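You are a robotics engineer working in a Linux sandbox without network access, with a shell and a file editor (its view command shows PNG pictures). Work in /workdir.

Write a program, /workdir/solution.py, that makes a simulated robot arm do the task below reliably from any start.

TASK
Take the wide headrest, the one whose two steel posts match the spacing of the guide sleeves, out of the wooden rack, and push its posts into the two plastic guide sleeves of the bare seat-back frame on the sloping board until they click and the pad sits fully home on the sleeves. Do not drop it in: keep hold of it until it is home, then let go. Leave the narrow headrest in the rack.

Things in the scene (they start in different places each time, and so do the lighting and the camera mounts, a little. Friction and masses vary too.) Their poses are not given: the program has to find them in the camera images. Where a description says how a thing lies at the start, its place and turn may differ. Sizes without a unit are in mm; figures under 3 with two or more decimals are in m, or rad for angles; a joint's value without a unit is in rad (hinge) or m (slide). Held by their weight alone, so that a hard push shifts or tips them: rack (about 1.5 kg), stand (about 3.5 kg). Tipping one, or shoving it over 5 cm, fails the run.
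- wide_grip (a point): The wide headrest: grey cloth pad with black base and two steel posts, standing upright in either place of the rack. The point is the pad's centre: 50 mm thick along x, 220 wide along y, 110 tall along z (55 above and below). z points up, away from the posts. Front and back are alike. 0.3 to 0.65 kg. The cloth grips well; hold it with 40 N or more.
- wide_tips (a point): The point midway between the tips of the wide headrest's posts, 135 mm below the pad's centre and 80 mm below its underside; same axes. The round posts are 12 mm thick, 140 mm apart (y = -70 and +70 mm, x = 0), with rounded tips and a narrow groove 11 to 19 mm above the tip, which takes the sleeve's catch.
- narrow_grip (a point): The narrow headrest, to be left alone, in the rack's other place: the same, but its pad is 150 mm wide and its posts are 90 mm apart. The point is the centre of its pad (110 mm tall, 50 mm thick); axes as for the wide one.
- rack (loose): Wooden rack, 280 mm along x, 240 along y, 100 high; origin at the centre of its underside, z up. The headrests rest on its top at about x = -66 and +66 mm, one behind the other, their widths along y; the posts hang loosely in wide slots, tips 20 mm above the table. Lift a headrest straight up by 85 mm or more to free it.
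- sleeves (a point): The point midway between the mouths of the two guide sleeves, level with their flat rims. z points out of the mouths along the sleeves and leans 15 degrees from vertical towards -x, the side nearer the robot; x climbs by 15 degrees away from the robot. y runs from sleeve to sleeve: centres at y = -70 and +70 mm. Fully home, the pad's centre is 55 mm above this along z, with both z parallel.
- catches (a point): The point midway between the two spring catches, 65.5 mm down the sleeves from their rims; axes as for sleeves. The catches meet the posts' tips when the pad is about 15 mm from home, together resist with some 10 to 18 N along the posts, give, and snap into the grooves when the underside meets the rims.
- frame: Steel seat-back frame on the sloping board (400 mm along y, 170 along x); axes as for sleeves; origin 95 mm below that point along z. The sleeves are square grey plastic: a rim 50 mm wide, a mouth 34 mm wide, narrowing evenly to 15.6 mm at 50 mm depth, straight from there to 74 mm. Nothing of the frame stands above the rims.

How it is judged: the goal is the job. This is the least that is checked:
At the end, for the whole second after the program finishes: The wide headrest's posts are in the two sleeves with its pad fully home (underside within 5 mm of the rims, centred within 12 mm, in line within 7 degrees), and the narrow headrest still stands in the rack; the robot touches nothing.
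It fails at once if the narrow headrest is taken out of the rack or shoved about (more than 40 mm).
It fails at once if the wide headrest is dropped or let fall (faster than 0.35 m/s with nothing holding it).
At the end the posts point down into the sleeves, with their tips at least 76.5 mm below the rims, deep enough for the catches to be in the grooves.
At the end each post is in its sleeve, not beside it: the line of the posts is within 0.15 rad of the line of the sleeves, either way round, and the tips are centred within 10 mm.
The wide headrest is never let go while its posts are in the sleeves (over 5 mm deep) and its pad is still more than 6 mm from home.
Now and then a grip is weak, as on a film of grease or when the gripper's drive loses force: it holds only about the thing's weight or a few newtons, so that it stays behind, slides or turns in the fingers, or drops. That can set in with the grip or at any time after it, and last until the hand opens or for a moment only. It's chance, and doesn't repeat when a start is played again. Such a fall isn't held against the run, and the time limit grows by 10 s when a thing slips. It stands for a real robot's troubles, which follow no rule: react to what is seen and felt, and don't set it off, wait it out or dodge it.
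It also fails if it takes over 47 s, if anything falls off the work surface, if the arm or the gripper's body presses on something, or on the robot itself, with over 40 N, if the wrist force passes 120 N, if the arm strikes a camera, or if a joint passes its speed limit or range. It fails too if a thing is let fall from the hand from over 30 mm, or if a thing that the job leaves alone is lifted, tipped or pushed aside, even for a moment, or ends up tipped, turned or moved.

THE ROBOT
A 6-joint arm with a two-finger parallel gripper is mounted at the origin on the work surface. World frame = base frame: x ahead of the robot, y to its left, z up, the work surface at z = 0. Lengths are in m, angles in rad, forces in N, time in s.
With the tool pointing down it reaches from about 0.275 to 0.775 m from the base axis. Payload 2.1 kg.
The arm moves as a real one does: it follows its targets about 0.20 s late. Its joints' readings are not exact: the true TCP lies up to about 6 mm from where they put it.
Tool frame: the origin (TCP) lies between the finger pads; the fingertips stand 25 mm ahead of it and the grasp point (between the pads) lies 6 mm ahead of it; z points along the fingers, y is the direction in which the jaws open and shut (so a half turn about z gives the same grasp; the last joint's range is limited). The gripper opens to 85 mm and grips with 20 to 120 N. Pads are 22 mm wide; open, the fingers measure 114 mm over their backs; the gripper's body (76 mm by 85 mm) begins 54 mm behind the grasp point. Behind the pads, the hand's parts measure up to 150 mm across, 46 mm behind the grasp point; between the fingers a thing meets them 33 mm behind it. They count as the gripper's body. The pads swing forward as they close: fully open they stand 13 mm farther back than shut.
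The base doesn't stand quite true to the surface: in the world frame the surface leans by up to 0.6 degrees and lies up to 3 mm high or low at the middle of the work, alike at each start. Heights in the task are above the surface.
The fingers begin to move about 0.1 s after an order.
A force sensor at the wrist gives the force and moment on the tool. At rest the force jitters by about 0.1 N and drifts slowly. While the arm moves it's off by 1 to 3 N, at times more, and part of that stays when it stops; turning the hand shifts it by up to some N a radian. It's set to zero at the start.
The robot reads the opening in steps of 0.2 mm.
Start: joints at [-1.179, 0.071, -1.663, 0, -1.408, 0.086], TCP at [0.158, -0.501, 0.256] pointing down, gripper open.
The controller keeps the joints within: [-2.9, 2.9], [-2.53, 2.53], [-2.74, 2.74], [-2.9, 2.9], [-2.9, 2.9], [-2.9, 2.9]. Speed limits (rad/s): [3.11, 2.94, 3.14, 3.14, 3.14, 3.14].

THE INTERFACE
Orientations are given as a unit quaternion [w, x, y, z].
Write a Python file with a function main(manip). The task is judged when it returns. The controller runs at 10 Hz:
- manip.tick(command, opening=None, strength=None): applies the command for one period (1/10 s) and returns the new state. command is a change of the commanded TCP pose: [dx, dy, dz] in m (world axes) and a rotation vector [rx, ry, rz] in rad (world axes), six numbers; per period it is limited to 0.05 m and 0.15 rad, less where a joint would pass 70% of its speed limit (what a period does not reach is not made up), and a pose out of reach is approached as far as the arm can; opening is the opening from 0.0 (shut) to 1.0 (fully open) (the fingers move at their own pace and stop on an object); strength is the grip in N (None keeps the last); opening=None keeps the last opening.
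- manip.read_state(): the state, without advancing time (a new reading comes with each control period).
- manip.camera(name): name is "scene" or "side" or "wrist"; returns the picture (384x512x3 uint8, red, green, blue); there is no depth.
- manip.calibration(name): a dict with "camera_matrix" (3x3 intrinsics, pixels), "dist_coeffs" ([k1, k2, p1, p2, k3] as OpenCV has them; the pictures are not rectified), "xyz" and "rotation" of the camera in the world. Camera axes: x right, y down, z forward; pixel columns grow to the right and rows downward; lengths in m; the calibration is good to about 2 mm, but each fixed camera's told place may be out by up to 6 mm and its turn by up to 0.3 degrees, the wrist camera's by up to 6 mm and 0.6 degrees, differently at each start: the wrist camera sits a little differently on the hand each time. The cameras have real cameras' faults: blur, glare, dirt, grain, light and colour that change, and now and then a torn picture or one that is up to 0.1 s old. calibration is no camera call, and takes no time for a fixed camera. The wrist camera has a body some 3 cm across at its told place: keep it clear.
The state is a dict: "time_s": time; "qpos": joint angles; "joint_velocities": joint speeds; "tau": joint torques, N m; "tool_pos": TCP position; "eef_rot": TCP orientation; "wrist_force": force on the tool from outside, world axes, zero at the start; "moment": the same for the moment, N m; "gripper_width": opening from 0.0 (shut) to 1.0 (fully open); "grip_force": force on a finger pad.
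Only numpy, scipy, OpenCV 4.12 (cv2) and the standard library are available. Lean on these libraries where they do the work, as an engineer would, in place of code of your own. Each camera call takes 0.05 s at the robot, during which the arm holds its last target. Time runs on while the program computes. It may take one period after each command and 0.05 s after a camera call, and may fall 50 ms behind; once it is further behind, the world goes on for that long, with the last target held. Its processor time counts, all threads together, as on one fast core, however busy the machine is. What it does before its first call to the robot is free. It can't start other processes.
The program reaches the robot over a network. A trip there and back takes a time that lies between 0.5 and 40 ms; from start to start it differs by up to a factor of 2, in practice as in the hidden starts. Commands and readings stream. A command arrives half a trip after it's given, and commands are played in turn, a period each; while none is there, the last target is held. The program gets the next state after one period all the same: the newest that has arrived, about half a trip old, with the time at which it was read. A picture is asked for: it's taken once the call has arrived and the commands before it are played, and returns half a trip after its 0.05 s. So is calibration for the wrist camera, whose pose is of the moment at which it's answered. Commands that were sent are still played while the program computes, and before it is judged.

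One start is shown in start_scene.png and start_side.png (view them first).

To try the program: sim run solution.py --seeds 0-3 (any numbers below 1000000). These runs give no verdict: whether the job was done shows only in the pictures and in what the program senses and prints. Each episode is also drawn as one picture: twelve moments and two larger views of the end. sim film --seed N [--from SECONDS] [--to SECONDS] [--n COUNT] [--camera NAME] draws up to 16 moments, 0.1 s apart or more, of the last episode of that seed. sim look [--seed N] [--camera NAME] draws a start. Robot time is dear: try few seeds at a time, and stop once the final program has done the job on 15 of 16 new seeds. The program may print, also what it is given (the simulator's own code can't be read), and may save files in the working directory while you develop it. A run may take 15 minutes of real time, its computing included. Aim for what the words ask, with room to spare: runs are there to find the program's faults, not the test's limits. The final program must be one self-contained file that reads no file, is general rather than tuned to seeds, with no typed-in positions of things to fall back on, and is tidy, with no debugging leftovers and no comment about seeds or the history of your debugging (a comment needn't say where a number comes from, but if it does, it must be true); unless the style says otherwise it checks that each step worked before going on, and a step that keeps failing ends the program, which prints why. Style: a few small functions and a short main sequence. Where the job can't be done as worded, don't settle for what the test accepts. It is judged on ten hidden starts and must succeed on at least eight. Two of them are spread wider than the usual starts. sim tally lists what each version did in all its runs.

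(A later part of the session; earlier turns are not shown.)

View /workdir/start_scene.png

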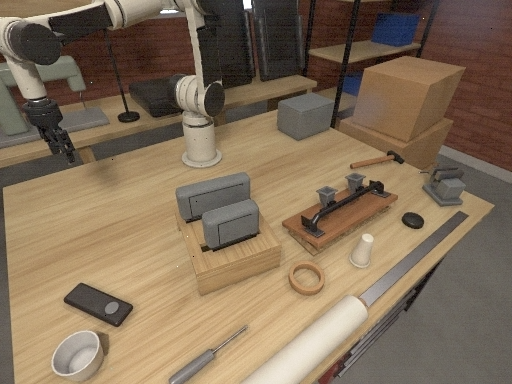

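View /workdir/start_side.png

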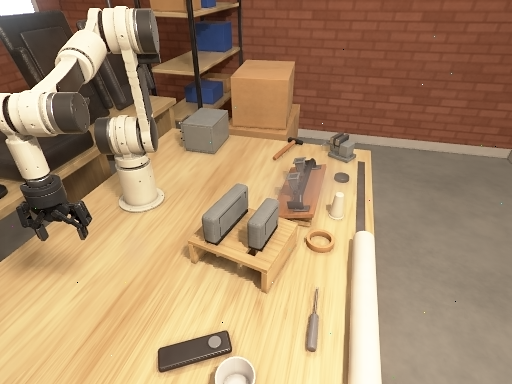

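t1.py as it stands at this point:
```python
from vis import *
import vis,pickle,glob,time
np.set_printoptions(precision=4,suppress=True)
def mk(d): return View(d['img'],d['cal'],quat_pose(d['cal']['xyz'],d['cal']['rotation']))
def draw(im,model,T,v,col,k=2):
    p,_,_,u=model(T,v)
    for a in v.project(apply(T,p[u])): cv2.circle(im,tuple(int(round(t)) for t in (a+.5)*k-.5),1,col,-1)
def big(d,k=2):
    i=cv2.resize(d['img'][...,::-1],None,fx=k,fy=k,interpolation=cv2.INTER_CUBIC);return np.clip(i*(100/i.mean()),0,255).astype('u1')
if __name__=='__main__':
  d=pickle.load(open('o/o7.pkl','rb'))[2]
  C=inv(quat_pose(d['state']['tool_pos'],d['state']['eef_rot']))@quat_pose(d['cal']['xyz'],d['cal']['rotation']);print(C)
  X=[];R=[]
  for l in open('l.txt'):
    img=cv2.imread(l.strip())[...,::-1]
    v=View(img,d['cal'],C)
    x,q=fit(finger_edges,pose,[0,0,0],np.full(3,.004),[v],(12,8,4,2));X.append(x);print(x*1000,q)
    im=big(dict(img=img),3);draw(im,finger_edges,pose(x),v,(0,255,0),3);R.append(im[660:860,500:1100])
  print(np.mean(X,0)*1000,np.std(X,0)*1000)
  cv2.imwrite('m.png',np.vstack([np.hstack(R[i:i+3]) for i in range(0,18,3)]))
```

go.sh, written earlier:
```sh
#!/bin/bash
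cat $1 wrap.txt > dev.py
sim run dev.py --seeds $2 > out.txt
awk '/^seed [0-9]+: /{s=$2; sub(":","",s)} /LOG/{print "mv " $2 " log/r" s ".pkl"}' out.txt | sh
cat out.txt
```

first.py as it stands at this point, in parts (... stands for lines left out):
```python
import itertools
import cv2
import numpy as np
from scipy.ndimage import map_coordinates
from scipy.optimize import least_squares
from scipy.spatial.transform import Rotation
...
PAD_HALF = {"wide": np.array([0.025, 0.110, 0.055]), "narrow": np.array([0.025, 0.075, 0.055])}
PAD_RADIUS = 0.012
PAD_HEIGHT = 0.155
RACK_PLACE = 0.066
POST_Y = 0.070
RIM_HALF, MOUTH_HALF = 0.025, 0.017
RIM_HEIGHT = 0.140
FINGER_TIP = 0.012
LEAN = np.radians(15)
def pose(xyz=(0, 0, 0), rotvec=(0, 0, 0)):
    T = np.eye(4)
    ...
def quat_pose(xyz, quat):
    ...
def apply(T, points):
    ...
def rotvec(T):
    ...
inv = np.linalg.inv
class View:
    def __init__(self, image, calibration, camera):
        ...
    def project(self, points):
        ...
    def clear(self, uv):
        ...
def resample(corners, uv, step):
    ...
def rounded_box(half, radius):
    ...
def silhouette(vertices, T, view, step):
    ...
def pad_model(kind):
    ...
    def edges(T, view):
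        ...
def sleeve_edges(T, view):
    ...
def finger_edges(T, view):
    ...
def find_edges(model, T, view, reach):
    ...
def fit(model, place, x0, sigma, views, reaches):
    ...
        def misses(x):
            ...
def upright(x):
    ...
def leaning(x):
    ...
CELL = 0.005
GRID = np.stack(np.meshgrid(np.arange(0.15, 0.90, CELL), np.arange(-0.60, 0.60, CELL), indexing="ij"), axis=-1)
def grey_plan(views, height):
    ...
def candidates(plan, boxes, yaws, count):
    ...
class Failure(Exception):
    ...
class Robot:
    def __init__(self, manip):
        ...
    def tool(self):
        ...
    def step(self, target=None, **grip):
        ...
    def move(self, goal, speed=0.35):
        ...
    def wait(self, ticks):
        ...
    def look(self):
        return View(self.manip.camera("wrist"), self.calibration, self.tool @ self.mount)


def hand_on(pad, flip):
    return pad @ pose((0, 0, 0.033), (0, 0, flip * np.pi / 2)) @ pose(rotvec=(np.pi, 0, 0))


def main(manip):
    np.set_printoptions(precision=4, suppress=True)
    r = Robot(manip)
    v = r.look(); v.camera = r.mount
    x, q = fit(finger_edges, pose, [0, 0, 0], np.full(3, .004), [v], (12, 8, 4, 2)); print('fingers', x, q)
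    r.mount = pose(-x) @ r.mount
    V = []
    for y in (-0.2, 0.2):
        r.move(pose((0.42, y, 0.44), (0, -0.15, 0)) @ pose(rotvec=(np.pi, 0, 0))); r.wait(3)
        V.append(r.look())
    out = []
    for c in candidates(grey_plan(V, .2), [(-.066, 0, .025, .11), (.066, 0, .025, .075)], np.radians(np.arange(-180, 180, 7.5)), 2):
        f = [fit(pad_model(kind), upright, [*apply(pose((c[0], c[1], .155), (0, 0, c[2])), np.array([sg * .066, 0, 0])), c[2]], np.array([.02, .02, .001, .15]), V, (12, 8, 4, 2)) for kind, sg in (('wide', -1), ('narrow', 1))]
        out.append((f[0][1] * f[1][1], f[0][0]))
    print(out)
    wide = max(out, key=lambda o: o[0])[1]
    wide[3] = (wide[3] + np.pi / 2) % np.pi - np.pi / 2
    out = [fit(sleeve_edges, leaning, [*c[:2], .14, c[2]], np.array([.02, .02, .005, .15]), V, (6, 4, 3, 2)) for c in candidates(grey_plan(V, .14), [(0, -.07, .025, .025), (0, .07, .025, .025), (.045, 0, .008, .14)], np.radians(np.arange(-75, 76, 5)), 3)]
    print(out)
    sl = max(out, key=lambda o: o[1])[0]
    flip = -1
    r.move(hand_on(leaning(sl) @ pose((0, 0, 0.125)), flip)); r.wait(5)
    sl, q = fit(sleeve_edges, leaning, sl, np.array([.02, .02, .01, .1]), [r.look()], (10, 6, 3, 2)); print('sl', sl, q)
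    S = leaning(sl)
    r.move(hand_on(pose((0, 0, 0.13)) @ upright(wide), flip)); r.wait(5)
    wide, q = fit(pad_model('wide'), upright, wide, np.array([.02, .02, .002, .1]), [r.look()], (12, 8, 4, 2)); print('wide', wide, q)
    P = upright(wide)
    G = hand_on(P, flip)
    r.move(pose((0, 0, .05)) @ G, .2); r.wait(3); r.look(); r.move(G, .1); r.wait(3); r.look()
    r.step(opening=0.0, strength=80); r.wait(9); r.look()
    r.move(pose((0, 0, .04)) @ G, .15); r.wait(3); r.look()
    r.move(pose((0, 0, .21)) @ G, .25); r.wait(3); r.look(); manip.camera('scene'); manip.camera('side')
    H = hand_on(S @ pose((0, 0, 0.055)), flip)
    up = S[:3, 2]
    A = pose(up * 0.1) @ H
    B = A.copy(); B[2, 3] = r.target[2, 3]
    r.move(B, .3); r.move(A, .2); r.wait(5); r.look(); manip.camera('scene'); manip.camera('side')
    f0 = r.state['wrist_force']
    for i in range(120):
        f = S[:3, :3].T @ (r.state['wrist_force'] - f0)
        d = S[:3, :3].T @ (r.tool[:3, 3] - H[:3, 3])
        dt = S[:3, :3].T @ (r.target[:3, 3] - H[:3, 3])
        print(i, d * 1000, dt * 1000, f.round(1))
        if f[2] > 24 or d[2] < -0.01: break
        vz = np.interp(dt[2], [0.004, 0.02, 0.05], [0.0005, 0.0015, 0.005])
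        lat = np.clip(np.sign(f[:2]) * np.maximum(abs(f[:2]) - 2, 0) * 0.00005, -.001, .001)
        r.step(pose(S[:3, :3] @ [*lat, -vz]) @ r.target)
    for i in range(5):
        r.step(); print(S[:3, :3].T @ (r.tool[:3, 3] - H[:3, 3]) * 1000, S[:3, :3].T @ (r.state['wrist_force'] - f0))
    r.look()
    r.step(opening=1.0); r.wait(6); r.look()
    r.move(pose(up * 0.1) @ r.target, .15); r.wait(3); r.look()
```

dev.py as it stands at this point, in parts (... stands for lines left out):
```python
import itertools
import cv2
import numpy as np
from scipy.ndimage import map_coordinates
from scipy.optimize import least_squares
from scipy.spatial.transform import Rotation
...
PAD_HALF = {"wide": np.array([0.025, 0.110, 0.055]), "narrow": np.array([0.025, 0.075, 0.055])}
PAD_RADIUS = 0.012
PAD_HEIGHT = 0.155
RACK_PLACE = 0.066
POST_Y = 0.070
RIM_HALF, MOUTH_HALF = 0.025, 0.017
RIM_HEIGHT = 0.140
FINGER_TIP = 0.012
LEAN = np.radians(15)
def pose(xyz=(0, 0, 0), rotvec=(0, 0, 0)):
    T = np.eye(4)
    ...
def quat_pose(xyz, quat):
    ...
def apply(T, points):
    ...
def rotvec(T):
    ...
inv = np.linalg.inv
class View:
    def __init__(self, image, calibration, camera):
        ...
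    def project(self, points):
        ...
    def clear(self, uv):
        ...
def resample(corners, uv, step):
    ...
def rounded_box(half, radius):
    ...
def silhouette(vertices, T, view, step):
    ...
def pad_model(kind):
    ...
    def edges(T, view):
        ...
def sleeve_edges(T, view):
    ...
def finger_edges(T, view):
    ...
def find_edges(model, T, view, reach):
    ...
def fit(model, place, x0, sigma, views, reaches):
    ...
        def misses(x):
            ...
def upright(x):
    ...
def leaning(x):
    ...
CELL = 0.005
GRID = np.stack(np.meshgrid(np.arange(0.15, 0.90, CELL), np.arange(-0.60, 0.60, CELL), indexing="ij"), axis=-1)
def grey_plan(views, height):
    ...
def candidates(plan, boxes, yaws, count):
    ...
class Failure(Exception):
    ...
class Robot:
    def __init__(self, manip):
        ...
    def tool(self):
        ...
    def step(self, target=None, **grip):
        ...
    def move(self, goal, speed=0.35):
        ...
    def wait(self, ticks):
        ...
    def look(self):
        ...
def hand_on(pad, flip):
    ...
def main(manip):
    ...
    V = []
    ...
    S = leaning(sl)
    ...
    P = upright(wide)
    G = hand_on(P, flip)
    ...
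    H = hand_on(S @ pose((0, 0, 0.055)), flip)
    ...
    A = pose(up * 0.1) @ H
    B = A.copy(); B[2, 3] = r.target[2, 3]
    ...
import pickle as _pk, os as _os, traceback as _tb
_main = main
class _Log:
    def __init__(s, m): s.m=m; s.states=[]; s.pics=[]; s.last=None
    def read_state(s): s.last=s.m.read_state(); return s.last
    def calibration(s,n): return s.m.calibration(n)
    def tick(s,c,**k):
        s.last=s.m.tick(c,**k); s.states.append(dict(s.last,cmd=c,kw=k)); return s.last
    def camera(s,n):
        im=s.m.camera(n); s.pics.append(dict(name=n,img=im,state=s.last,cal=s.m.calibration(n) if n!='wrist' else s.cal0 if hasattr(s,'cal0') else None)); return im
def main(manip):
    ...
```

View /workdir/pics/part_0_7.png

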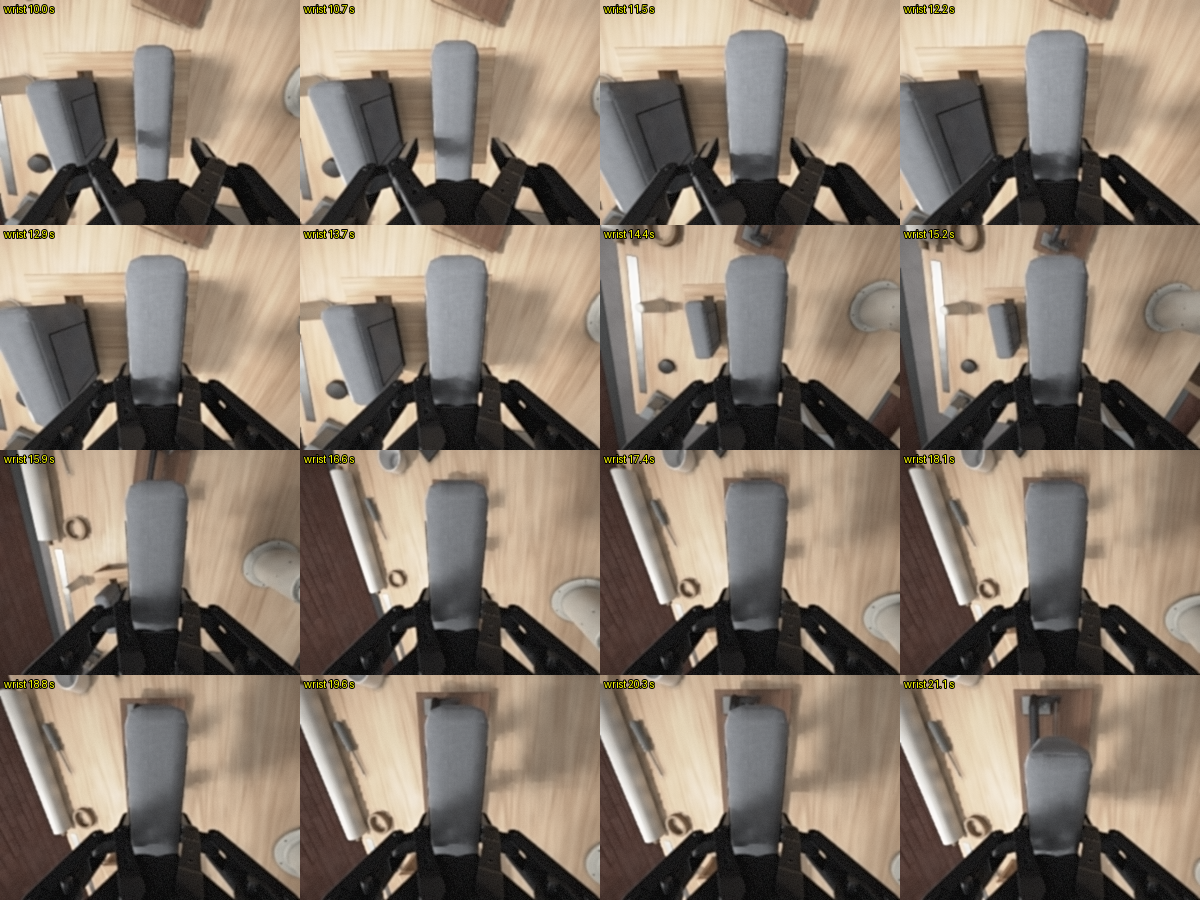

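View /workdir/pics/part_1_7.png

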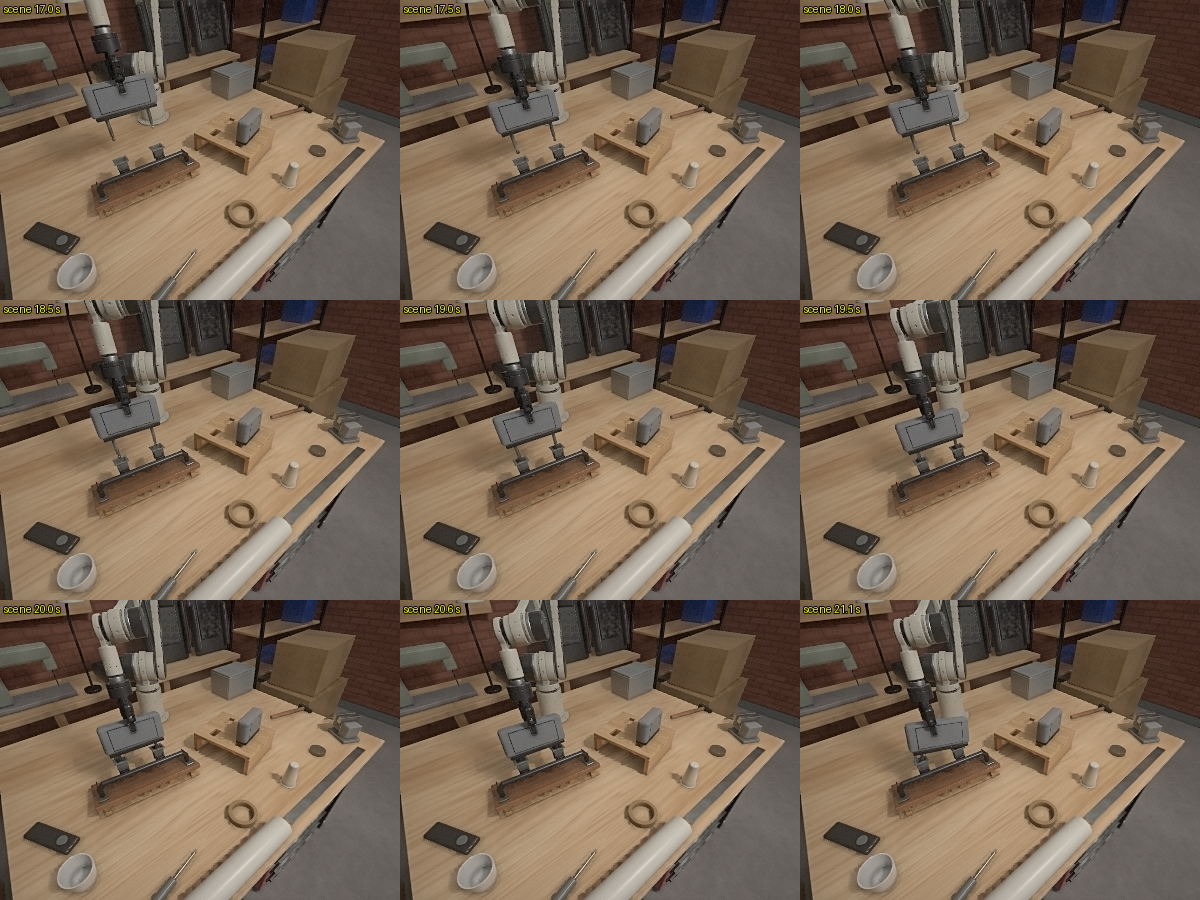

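```bash
cd /workdir; sim film --seed 7 --from 20.7 --to 21.1 --n 4 --camera scene;  sim film --seed 7 --from 20.7 --to 21.1 --n 4 --camera wrist; sim film --seed 7 --from 20.7 --to 21.1 --n 4 --camera side; python3 -c "
import cv2,numpy as np
im=[cv2.imread(f'pics/part_{i}_7.png') for i in (2,3,4)];print([i.shape for i in im])"
```

View /workdir/pics/part_2_7.png

View /workdir/pics/part_3_7.png

View /workdir/pics/part_4_7.png

```text
picture: /workdir/pics/part_2_7.png
picture: /workdir/pics/part_3_7.png
picture: /workdir/pics/part_4_7.png
[(900, 1200, 3), (900, 1200, 3), (900, 1200, 3)]
```

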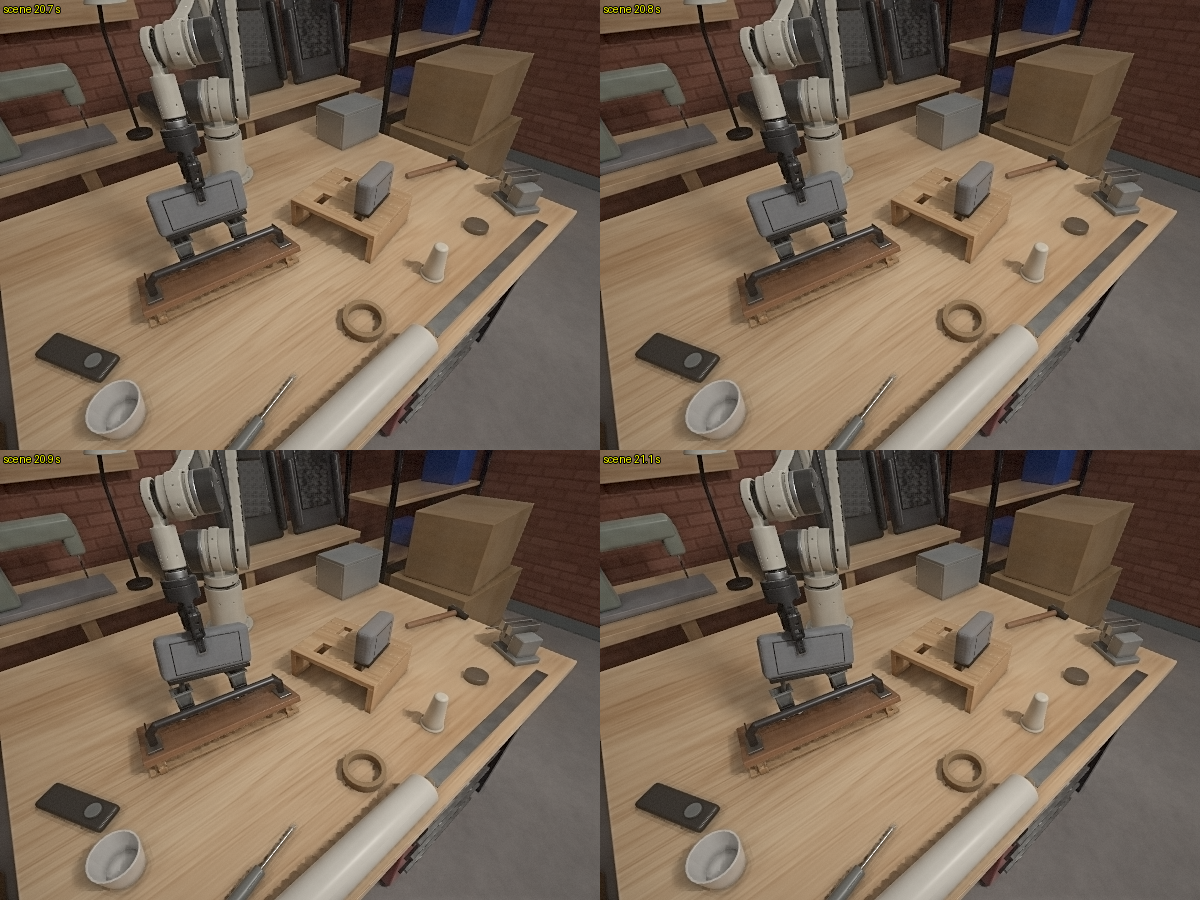

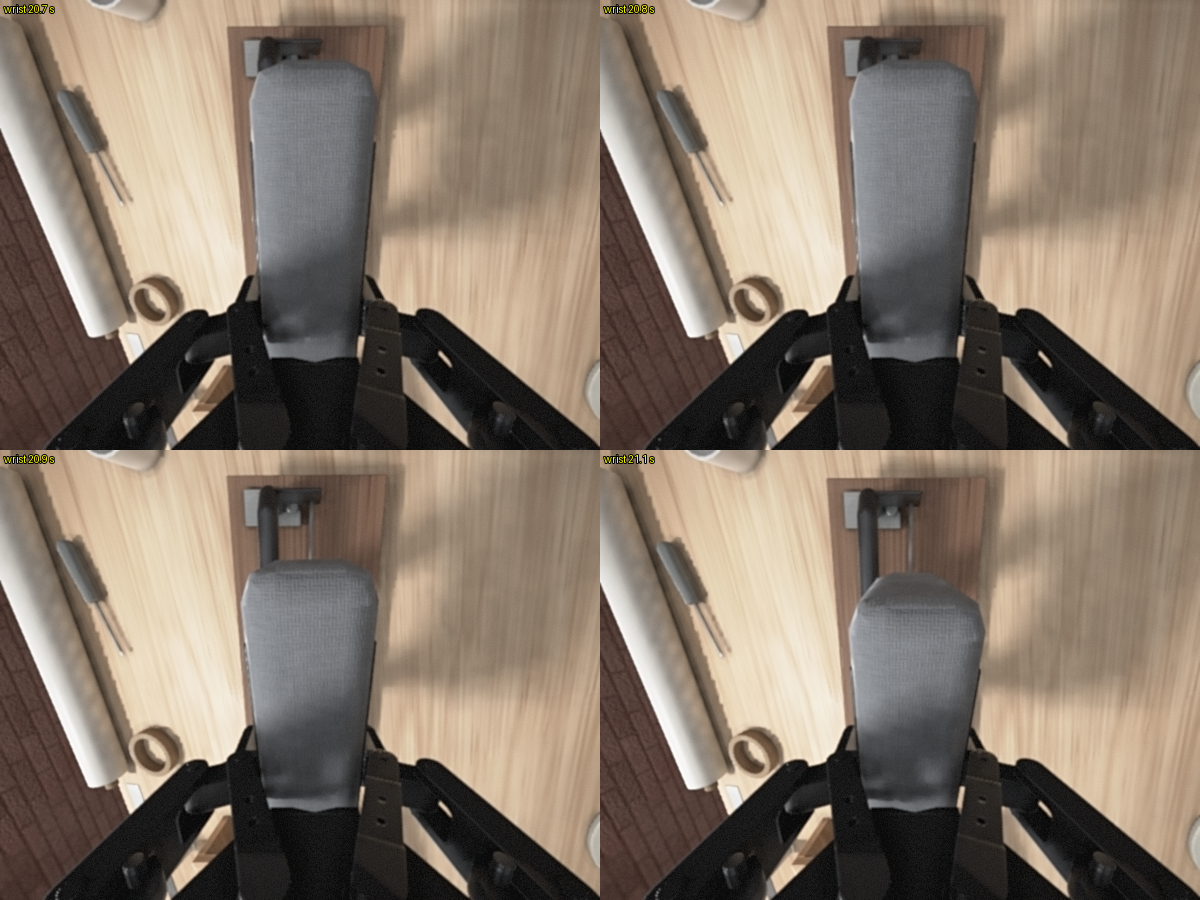

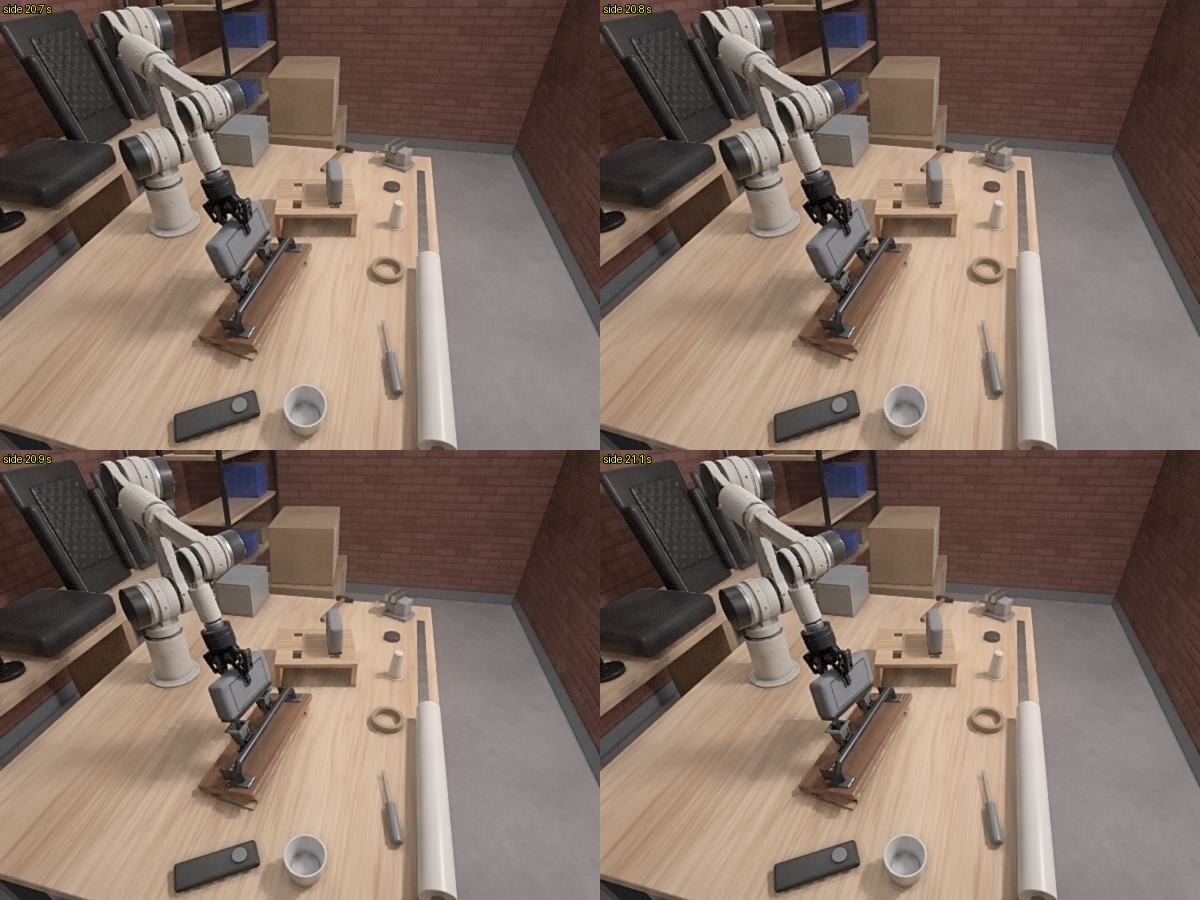

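```bash
cd /workdir; python3 - <<'E'
s=open('wrap.txt').read()
s=s[:s.index('def main(manip):')]+'''def main(manip):
    name='log/%s.pkl'%_os.urandom(3).hex(); print('LOG',name)
    L=_Log(manip); L.f=open(name,'wb',buffering=0); L.cal0=manip.calibration('wrist'); L.put('init',dict(s0=manip.read_state(),cal0=L.cal0))
    _main(L)
'''
s=s.replace("    def read_state","    def put(s,k,v): s.f.write(_pk.dumps((k,v)))\n    def read_state")
s=s.replace("s.states.append(","s.put('state',").replace("s.pics.append(","s.put('pic',")
open('wrap.txt','w').write(s)
s=open('first.py').read()
s=s.replace("f.round(1))","f.round(1), r.state['moment'].round(2), round(r.state['grip_force'],1), round(r.state['gripper_width']*85,1))")
open('first.py','w').write(s)
E
cat > ld.py <<'E'
import pickle
def load(seed):
    f=open(f'log/r{seed}.pkl','rb');o=dict(state=[],pic=[],init=[])
    while True:
        try: k,v=pickle.load(f)
        except Exception: return o
        o[k].append(v)
E
./go.sh first.py 7 | grep -vE '^    1?[0-9] '
```

```text
seed 7: stopped at 21.02 s: the arm or the gripper's body pressed on something with over 40 N (gripper body on wide_c1) (21.02 s, 0.23 s of it while the program computed)
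  peaks (forces smoothed over 0.04 s; joint_speed as a share of its limit): {'wrist_N': 26.84, 'joint_speed': 0.33}
  printed:
    LOG log/45e63f.pkl
    fingers [-0.0017 -0.0006 -0.0034] 0.9887640476226807
    [(0.7535854060967004, array([0.4391, 0.1265, 0.1463, 0.2055])), (0.47575955674545867, array([ 0.5784,  0.1244,  0.1436, -2.8719]))]
    [(array([ 0.4117, -0.2666,  0.1391, -0.1306]), 0.9215483069419861), (array([ 0.4988,  0.1942,  0.1349, -1.3472]), 0.26029637455940247), (array([ 0.4181, -0.2256,  0.1381, -0.117 ]), 0.5229353904724121)]
    sl [ 0.4107 -0.2662  0.1325 -0.1288] 0.9772714972496033
    wide [0.4409 0.1302 0.1505 0.2089] 1.0
    20 [ 0.1921 -0.18   23.5346] [-0.     -0.     19.5385] [ 0.1 -0.   0.7] [ 0.06  0.44 -0.  ] 83.1 48.3
    21 [ 0.1887 -0.18   21.667 ] [-0.     -0.     18.0674] [0.7 0.3 0.4] [ 0.06  0.41 -0.  ] 83.1 48.3
    22 [ 0.1917 -0.1787 20.0076] [-0.     -0.     16.6881] [0.3 0.1 0.4] [0.07 0.42 0.01] 83.1 48.3
    23 [ 0.1921 -0.1788 18.5029] [-0.     -0.     15.3951] [-0.1 -0.2  0. ] [ 0.07  0.43 -0.01] 83.1 48.3
    24 [ 0.1911 -0.1808 17.1077] [-0.     -0.     14.1829] [-0.3 -0.4  0.6] [ 0.06  0.41 -0.  ] 83.1 48.3
    25 [ 0.1906 -0.1776 15.8058] [-0.     -0.     13.0465] [-0.  -0.6  0.3] [0.08 0.43 0.  ] 83.1 48.3
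    26 [ 0.1857 -0.1756 14.5848] [-0.     -0.     11.9811] [-0.1 -0.4  0.4] [ 0.06  0.43 -0.01] 83.1 48.3
    27 [ 0.1835 -0.1751 13.4425] [-0.     -0.     10.9823] [ 0.1 -0.4  0.6] [0.06 0.42 0.01] 83.1 48.3
    28 [ 0.1972 -0.1906 12.3924] [-0.      0.     10.0459] [-0.1 -0.1  1.8] [0.05 0.44 0.  ] 83.2 48.3
    29 [ 0.3088 -0.0286 11.6181] [-0.    -0.     9.168] [-8.7  2.7 -2.8] [0.41 4.58 0.11] 161.7 48.3
seed 7 drawn, picture: /workdir/pics/film_11_7.png
1 run
```

```bash
cd /workdir; cat > t3.py <<'E'
from t1 import *
from ld import load
L=load(7);i0=L['init'][0];cal=i0['cal0']
tool=lambda s:quat_pose(s['tool_pos'],s['eef_rot'])
C=inv(tool(i0['s0']))@quat_pose(cal['xyz'],cal['rotation'])
C=pose((.0017,.0006,.0034))@C
W=[p for p in L['pic'] if p['name']=='wrist']
R=[]
for p in W[3:9]:
    v=View(p['img'],cal,tool(p['state'])@C);im=big(p,3);print(p['state']['time_s'],p['state']['tool_pos'])
    if len(R)==0: draw(im,sleeve_edges,leaning([0.4107,-0.2662,0.1325,-0.1288]),v,(0,255,0),3)
    elif len(R)<5: draw(im,pad_model('wide'),upright([0.4409,0.1302,0.1505,0.2089]),v,(0,255,0),3)
    R.append(im[60:1000,480:1120])
cv2.imwrite('m.png',np.vstack([np.hstack(R[:3]),np.hstack(R[3:])]))
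for s in L['state']:
    if 11<s['time_s']<15: print(round(s['time_s'],2),s['tool_pos'],s['wrist_force'].round(1),s['moment'].round(2),round(s['grip_force'],1),round(s['gripper_width']*85,1))
E
python3 t3.py
```

View /workdir/m.png

```text
7.0333 [ 0.3714 -0.261   0.2925]
9.1 [0.4391 0.1255 0.3101]
10.1667 [0.441  0.13   0.2351]
11.425 [0.441  0.13   0.1845]
12.4917 [0.4411 0.13   0.1843]
13.4583 [0.4409 0.13   0.223 ]
11.03 [0.4409 0.13   0.1969] [1.3 0.8 0.2] [-0.01 -0.01  0.  ] 0.0 85.0
11.12 [0.4408 0.13   0.1908] [-0.6  0.3 -1. ] [-0.    0.01  0.  ] 0.0 85.0
11.22 [0.4408 0.1299 0.1868] [-0.9 -0.2 -0.1] [-0.01  0.01 -0.  ] 0.0 85.0
11.32 [0.4409 0.13   0.185 ] [ 0.  -0.4  0.1] [-0.02  0.01  0.01] 0.0 85.0
11.43 [0.441  0.13   0.1845] [ 0.3 -0.5 -0. ] [-0.02 -0.01 -0.01] 0.0 85.0
11.59 [0.441  0.13   0.1842] [ 0.4 -0.7  0. ] [-0.03 -0.01  0.  ] 0.0 85.0
11.69 [0.441 0.13  0.184] [ 0.3 -0.5  0.1] [-0.02 -0.   -0.  ] 0.0 74.0
11.79 [0.441 0.13  0.184] [ 0.5 -0.6 -0.1] [-0.02 -0.   -0.02] 0.0 59.9
11.89 [0.4411 0.13   0.1843] [-2.2  0.2 16.1] [-0.12  1.06 -0.04] 79.5 48.4
11.99 [0.4411 0.13   0.1843] [-1.7 -0.7 13.3] [-0.22  0.86 -0.05] 79.9 48.3
12.09 [0.4411 0.13   0.1843] [-1.7 -0.8 13.4] [-0.21  0.87 -0.05] 79.9 48.3
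12.19 [0.4411 0.13   0.1843] [-1.7 -0.9 13.4] [-0.23  0.86 -0.05] 79.9 48.3
12.29 [0.4411 0.13   0.1843] [-1.8 -0.9 13.3] [-0.23  0.85 -0.05] 79.9 48.3
12.39 [0.4411 0.13   0.1843] [-1.8 -0.8 13.4] [-0.23  0.86 -0.04] 79.9 48.3
12.49 [0.4411 0.13   0.1843] [-1.7 -0.8 13.3] [-0.22  0.86 -0.05] 79.9 48.3
12.66 [0.4411 0.13   0.1843] [-1.4 -0.6 13. ] [-0.19  0.73 -0.05] 80.0 48.3
12.76 [0.4409 0.13   0.1845] [ 1.   0.2 -4.4] [ 0.02 -0.1   0.01] 82.9 48.3
12.86 [0.4397 0.1295 0.187 ] [-0.5  0.5 -5.7] [-0.01  0.04  0.  ] 83.0 48.3
12.96 [0.4403 0.1298 0.1947] [-0.9  0.8 -4.3] [-0.01  0.01 -0.01] 83.0 48.3
13.06 [0.4409 0.13   0.2043] [-0.5 -0.8 -4. ] [ 0.01  0.01 -0.  ] 83.0 48.3
13.16 [0.4411 0.1301 0.2132] [-0.7  0.1 -4.7] [ 0.    0.01 -0.  ] 83.0 48.3
13.26 [0.4412 0.1301 0.2193] [ 0.5  0.4 -4.8] [-0.    0.02 -0.01] 83.0 48.3
13.36 [0.4411 0.1301 0.2222] [ 0.  -0.3 -4.6] [ 0.    0.02 -0.01] 83.0 48.3
13.46 [0.4409 0.13   0.223 ] [ 0.2  0.  -4.8] [0.   0.02 0.  ] 83.0 48.3
13.62 [0.4408 0.1299 0.2235] [ 0.1  0.1 -5.2] [0.01 0.01 0.  ] 83.0 48.3
13.72 [0.4406 0.1299 0.2255] [-0.5 -0.3 -6.6] [0.   0.02 0.  ] 83.0 48.3
13.82 [0.4405 0.1298 0.2324] [ 0.2 -0.4 -5.1] [-0.    0.01  0.01] 83.0 48.3
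13.92 [0.4408 0.1299 0.2457] [ 0.7 -0.7 -6.7] [ 0.    0.01 -0.  ] 83.0 48.3
14.02 [0.4412 0.1301 0.2643] [-0.4 -0.5 -6.4] [0.01 0.01 0.01] 83.0 48.3
14.12 [0.4414 0.1302 0.2865] [-0.9  0.8 -5.1] [-0.    0.03 -0.  ] 83.0 48.3
14.22 [0.4416 0.1303 0.3106] [-2.5  0.6 -3.7] [ 0.01  0.01 -0.01] 83.0 48.3
14.32 [0.4417 0.1303 0.3347] [-0.7 -0.2 -5.4] [ 0.    0.02 -0.  ] 83.0 48.3
14.42 [0.4417 0.1303 0.3569] [ 0.1  0.5 -4.9] [ 0.01  0.02 -0.  ] 83.0 48.3
14.52 [0.4415 0.1302 0.3751] [-0.4  0.3 -4.8] [0.   0.03 0.  ] 83.0 48.3
14.62 [0.4414 0.1302 0.3865] [-0.5  0.5 -5. ] [ 0.01  0.03 -0.  ] 83.0 48.3
14.72 [0.4411 0.1301 0.3911] [-0.   0.  -4.2] [ 0.01  0.03 -0.01] 83.1 48.3
14.82 [0.4409 0.13   0.3925] [ 0.1  0.  -4.5] [-0.    0.01  0.  ] 83.1 48.3
```

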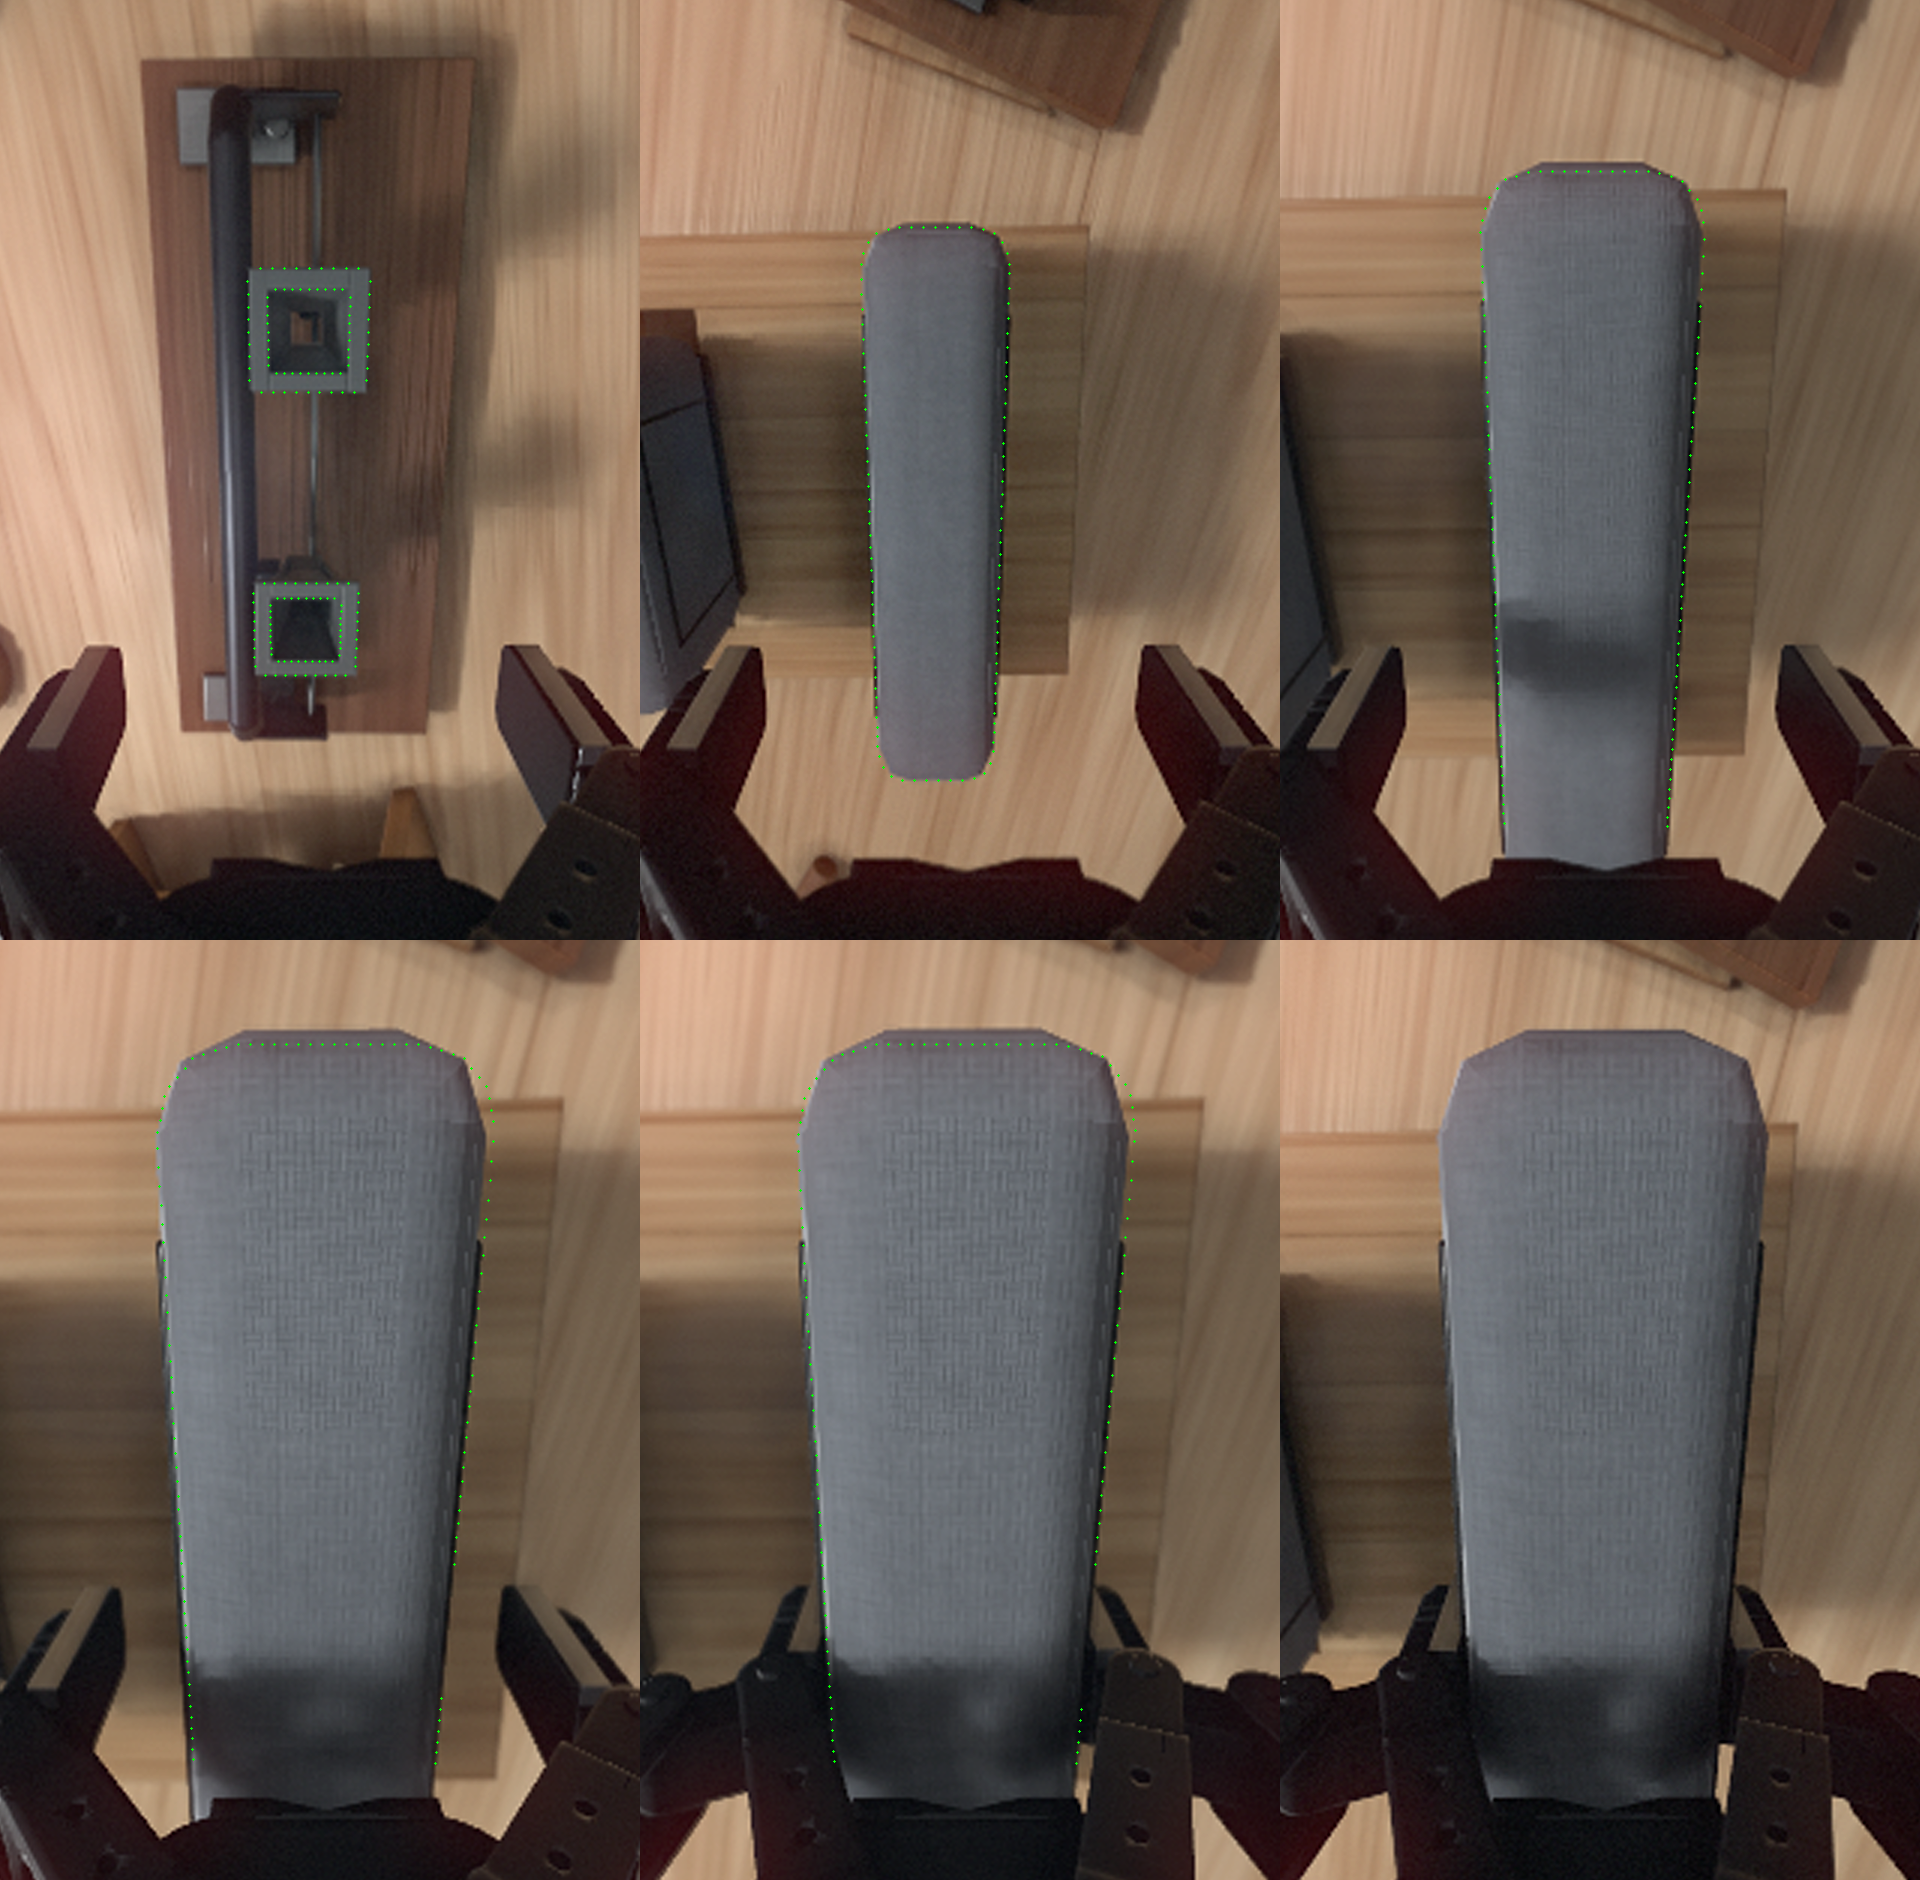

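```bash
cd /workdir; cp log/r7.pkl log/r7a.pkl; sed -i 's/(0, 0, 0.033)/(0, 0, 0.044)/' first.py; ./go.sh first.py 7 | grep -vE '^    1?[0-9] '
```

```text
seed 7: ran (27.78 s, 0.25 s of it while the program computed)
  peaks (forces smoothed over 0.04 s; joint_speed as a share of its limit): {'wrist_N': 37.61, 'joint_speed': 0.33}
  printed:
    LOG log/9bf16e.pkl
    fingers [-0.0017 -0.0006 -0.0034] 0.9887640476226807
    [(0.7535854060967004, array([0.4391, 0.1265, 0.1463, 0.2055])), (0.47575955674545867, array([ 0.5784,  0.1244,  0.1436, -2.8719]))]
    [(array([ 0.4117, -0.2666,  0.1391, -0.1306]), 0.9215483069419861), (array([ 0.4988,  0.1942,  0.1349, -1.3472]), 0.26029637455940247), (array([ 0.4181, -0.2256,  0.1381, -0.117 ]), 0.5229353904724121)]
    sl [ 0.4106 -0.2663  0.1329 -0.1283] 0.9537861943244934
    wide [0.4408 0.1301 0.1502 0.2084] 1.0
    20 [ 0.1716 -0.2178 23.5397] [-0.      0.     19.5385] [-0.2 -0.   0.6] [0.08 0.44 0.01] 83.1 48.1
    21 [ 0.179  -0.2023 21.6711] [-0.      0.     18.0674] [-0.3  0.4  0.8] [ 0.07  0.44 -0.  ] 83.1 48.1
    22 [ 0.183  -0.1955 20.0098] [-0.      0.     16.6881] [0.3 0.6 0.7] [ 0.07  0.44 -0.  ] 83.1 48.1
    23 [ 0.1877 -0.1896 18.5048] [-0.      0.     15.3951] [-0.   0.1  0.7] [0.07 0.44 0.  ] 83.1 48.1
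    24 [ 0.1873 -0.1857 17.1093] [-0.      0.     14.1829] [-0.2  0.3  0.1] [ 0.07  0.43 -0.01] 83.1 48.1
    25 [ 0.1878 -0.1811 15.807 ] [-0.      0.     13.0465] [-0.2 -0.2  0.4] [0.08 0.43 0.01] 83.1 48.1
    26 [ 0.1828 -0.1796 14.5842] [-0.      0.     11.9811] [ 0.3 -0.2  0.6] [0.07 0.44 0.  ] 83.1 48.1
    27 [ 0.1814 -0.1766 13.4413] [-0.      0.     10.9823] [-0.2 -0.4  0.5] [ 0.08  0.44 -0.  ] 83.1 48.1
    28 [ 0.1804 -0.1754 12.3739] [-0.      0.     10.0459] [0.5 0.3 0.7] [0.06 0.43 0.01] 83.1 48.1
    29 [ 0.2144 -0.1459 11.4305] [-0.     0.     9.168] [-0.1  1.   3.4] [0.2  0.45 0.03] 83.3 48.1
    30 [ 0.4308 -0.2147 10.8851] [-0.     0.     8.345] [-0.6  1.5  8.2] [0.36 0.59 0.08] 83.8 48.1
    31 [ 0.729  -0.3539 10.2643] [-0.      0.      7.5735] [-0.1  0.9  9.4] [0.28 0.32 0.05] 83.9 48.1
    32 [ 0.918  -0.4507  9.3774] [-0.      0.      6.8501] [2.  0.2 9.1] [ 0.13 -0.18  0.06] 83.8 48.1
    33 [ 0.9201 -0.346   8.3887] [-0.     0.     6.172] [3.  0.4 7. ] [ 0.06 -0.55  0.06] 83.7 48.1
    34 [ 0.7419 -0.2506  7.4097] [0.0494 0.     5.5362] [3.6 0.5 6.3] [ 0.02 -0.77  0.03] 83.6 48.1
    35 [ 0.4446 -0.1426  6.5077] [0.1302 0.     4.9402] [3.1 0.1 4.7] [-0.03 -0.62  0.04] 83.5 48.1
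    36 [ 0.0457 -0.0043  5.5884] [0.1833 0.     4.3815] [1.9 0.1 2.1] [-0.   -0.28  0.01] 83.3 48.1
    37 [-0.2833  0.0955  4.7965] [0.1833 0.     3.8576] [ 1.  -0.5  2. ] [ 0.02  0.17 -0.01] 83.3 48.1
    38 [-0.3364  0.0929  4.2677] [0.1833 0.     3.3576] [-0.1 -0.3  1.7] [ 0.04  0.52 -0.01] 83.3 48.1
    39 [-0.282   0.0664  3.8312] [0.1833 0.     2.8576] [-0.6 -0.4  1.8] [ 0.1   0.77 -0.  ] 83.3 48.1
    40 [-0.1682  0.0248  3.4064] [0.1833 0.     2.3576] [-1.2  0.1  2. ] [0.16 0.9  0.  ] 83.4 48.1
    41 [-0.017  -0.0239  3.0032] [ 0.1833 -0.      1.8576] [-1.3  0.   2. ] [ 0.18  0.94 -0.01] 83.3 48.1
    42 [ 0.1727 -0.0788  2.5927] [ 0.1833 -0.      1.3576] [-1.   0.3  1.5] [0.2  0.78 0.02] 83.3 48.1
    43 [ 0.3451 -0.1306  2.1943] [ 0.1833 -0.      0.8576] [-0.6  0.1  2. ] [ 0.18  0.66 -0.01] 83.3 48.1
    44 [ 0.5083 -0.1828  1.7777] [ 0.1833 -0.      0.3576] [0.1 0.3 2.3] [0.2  0.5  0.05] 83.4 48.1
    45 [ 0.6241 -0.2202  1.333 ] [ 0.1833 -0.     -0.1424] [0.7 0.  1.7] [0.17 0.24 0.03] 83.3 48.1
    46 [ 0.6925 -0.246   0.8562] [ 0.1833 -0.     -0.6424] [1.1 0.3 2.4] [0.19 0.05 0.06] 83.4 48.1
    47 [ 0.7021 -0.2505  0.343 ] [ 0.1833 -0.     -1.1424] [1.9 1.  1.6] [ 0.15 -0.15  0.06] 83.4 48.1
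    48 [ 0.6513 -0.2345 -0.2043] [ 0.1833 -0.     -1.6424] [2.5 0.8 0.8] [ 0.17 -0.29  0.07] 83.3 48.1
    49 [ 0.5089 -0.1886 -0.8443] [ 0.2078 -0.     -2.1424] [ 2.5  0.7 -1.3] [ 0.06 -0.34  0.04] 83.2 48.1
    50 [ 0.1779 -0.0682 -1.6319] [ 0.2344 -0.     -2.6424] [ 1.7  0.2 -5.4] [ 0.11 -0.2   0.05] 83.9 48.1
    51 [-0.2843  0.081  -2.4161] [ 0.2344 -0.     -3.1424] [ 0.  0. -4.] [ 0.11  0.33 -0.01] 84.3 48.1
    52 [-0.2179  0.0002 -2.6773] [ 0.2344 -0.     -3.6424] [-0.5  0.6 -3.1] [0.22 0.66 0.05] 84.3 48.1
    53 [-0.0194 -0.1109 -2.9197] [ 0.2344 -0.     -4.1424] [-1.5 -0.5 -0.6] [0.18 0.91 0.07] 84.6 48.1
    54 [ 0.1489 -0.1894 -3.0236] [ 0.2344 -0.     -4.6424] [-2.8  0.5  6.4] [0.43 1.28 0.1 ] 85.3 48.1
    55 [ 0.2785 -0.2186 -3.0817] [ 0.1946 -0.     -5.1424] [-4.2  1.9 13.4] [0.73 1.72 0.12] 86.0 48.1
    56 [ 0.349  -0.2243 -3.1303] [ 0.0861 -0.     -5.6424] [-5.1  3.3 19.2] [1.01 2.02 0.16] 86.5 48.1
    57 [ 0.4166 -0.2335 -3.1702] [-0.0694  0.0674 -6.1424] [-6.1  4.7 23.9] [1.27 2.34 0.21] 86.9 48.1
    58 [ 0.5397 -0.2894 -3.2007] [-0.2752  0.2018 -6.6424] [-6.6  5.5 27.7] [1.46 2.59 0.22] 87.3 48.1
    [ 0.5837 -0.2937 -3.2474] [-7.3722  6.8092 34.3644]
    [ 0.6151 -0.2978 -3.2694] [-7.8737  7.4496 37.8029]
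    [ 0.6258 -0.2996 -3.2813] [-8.239   7.5125 39.1165]
    [ 0.6303 -0.2999 -3.2851] [-8.2306  7.6299 39.7203]
    [ 0.6338 -0.2994 -3.284 ] [-8.3996  7.7184 39.9834]
seed 7 drawn, picture: /workdir/pics/film_12_7.png
1 run
```

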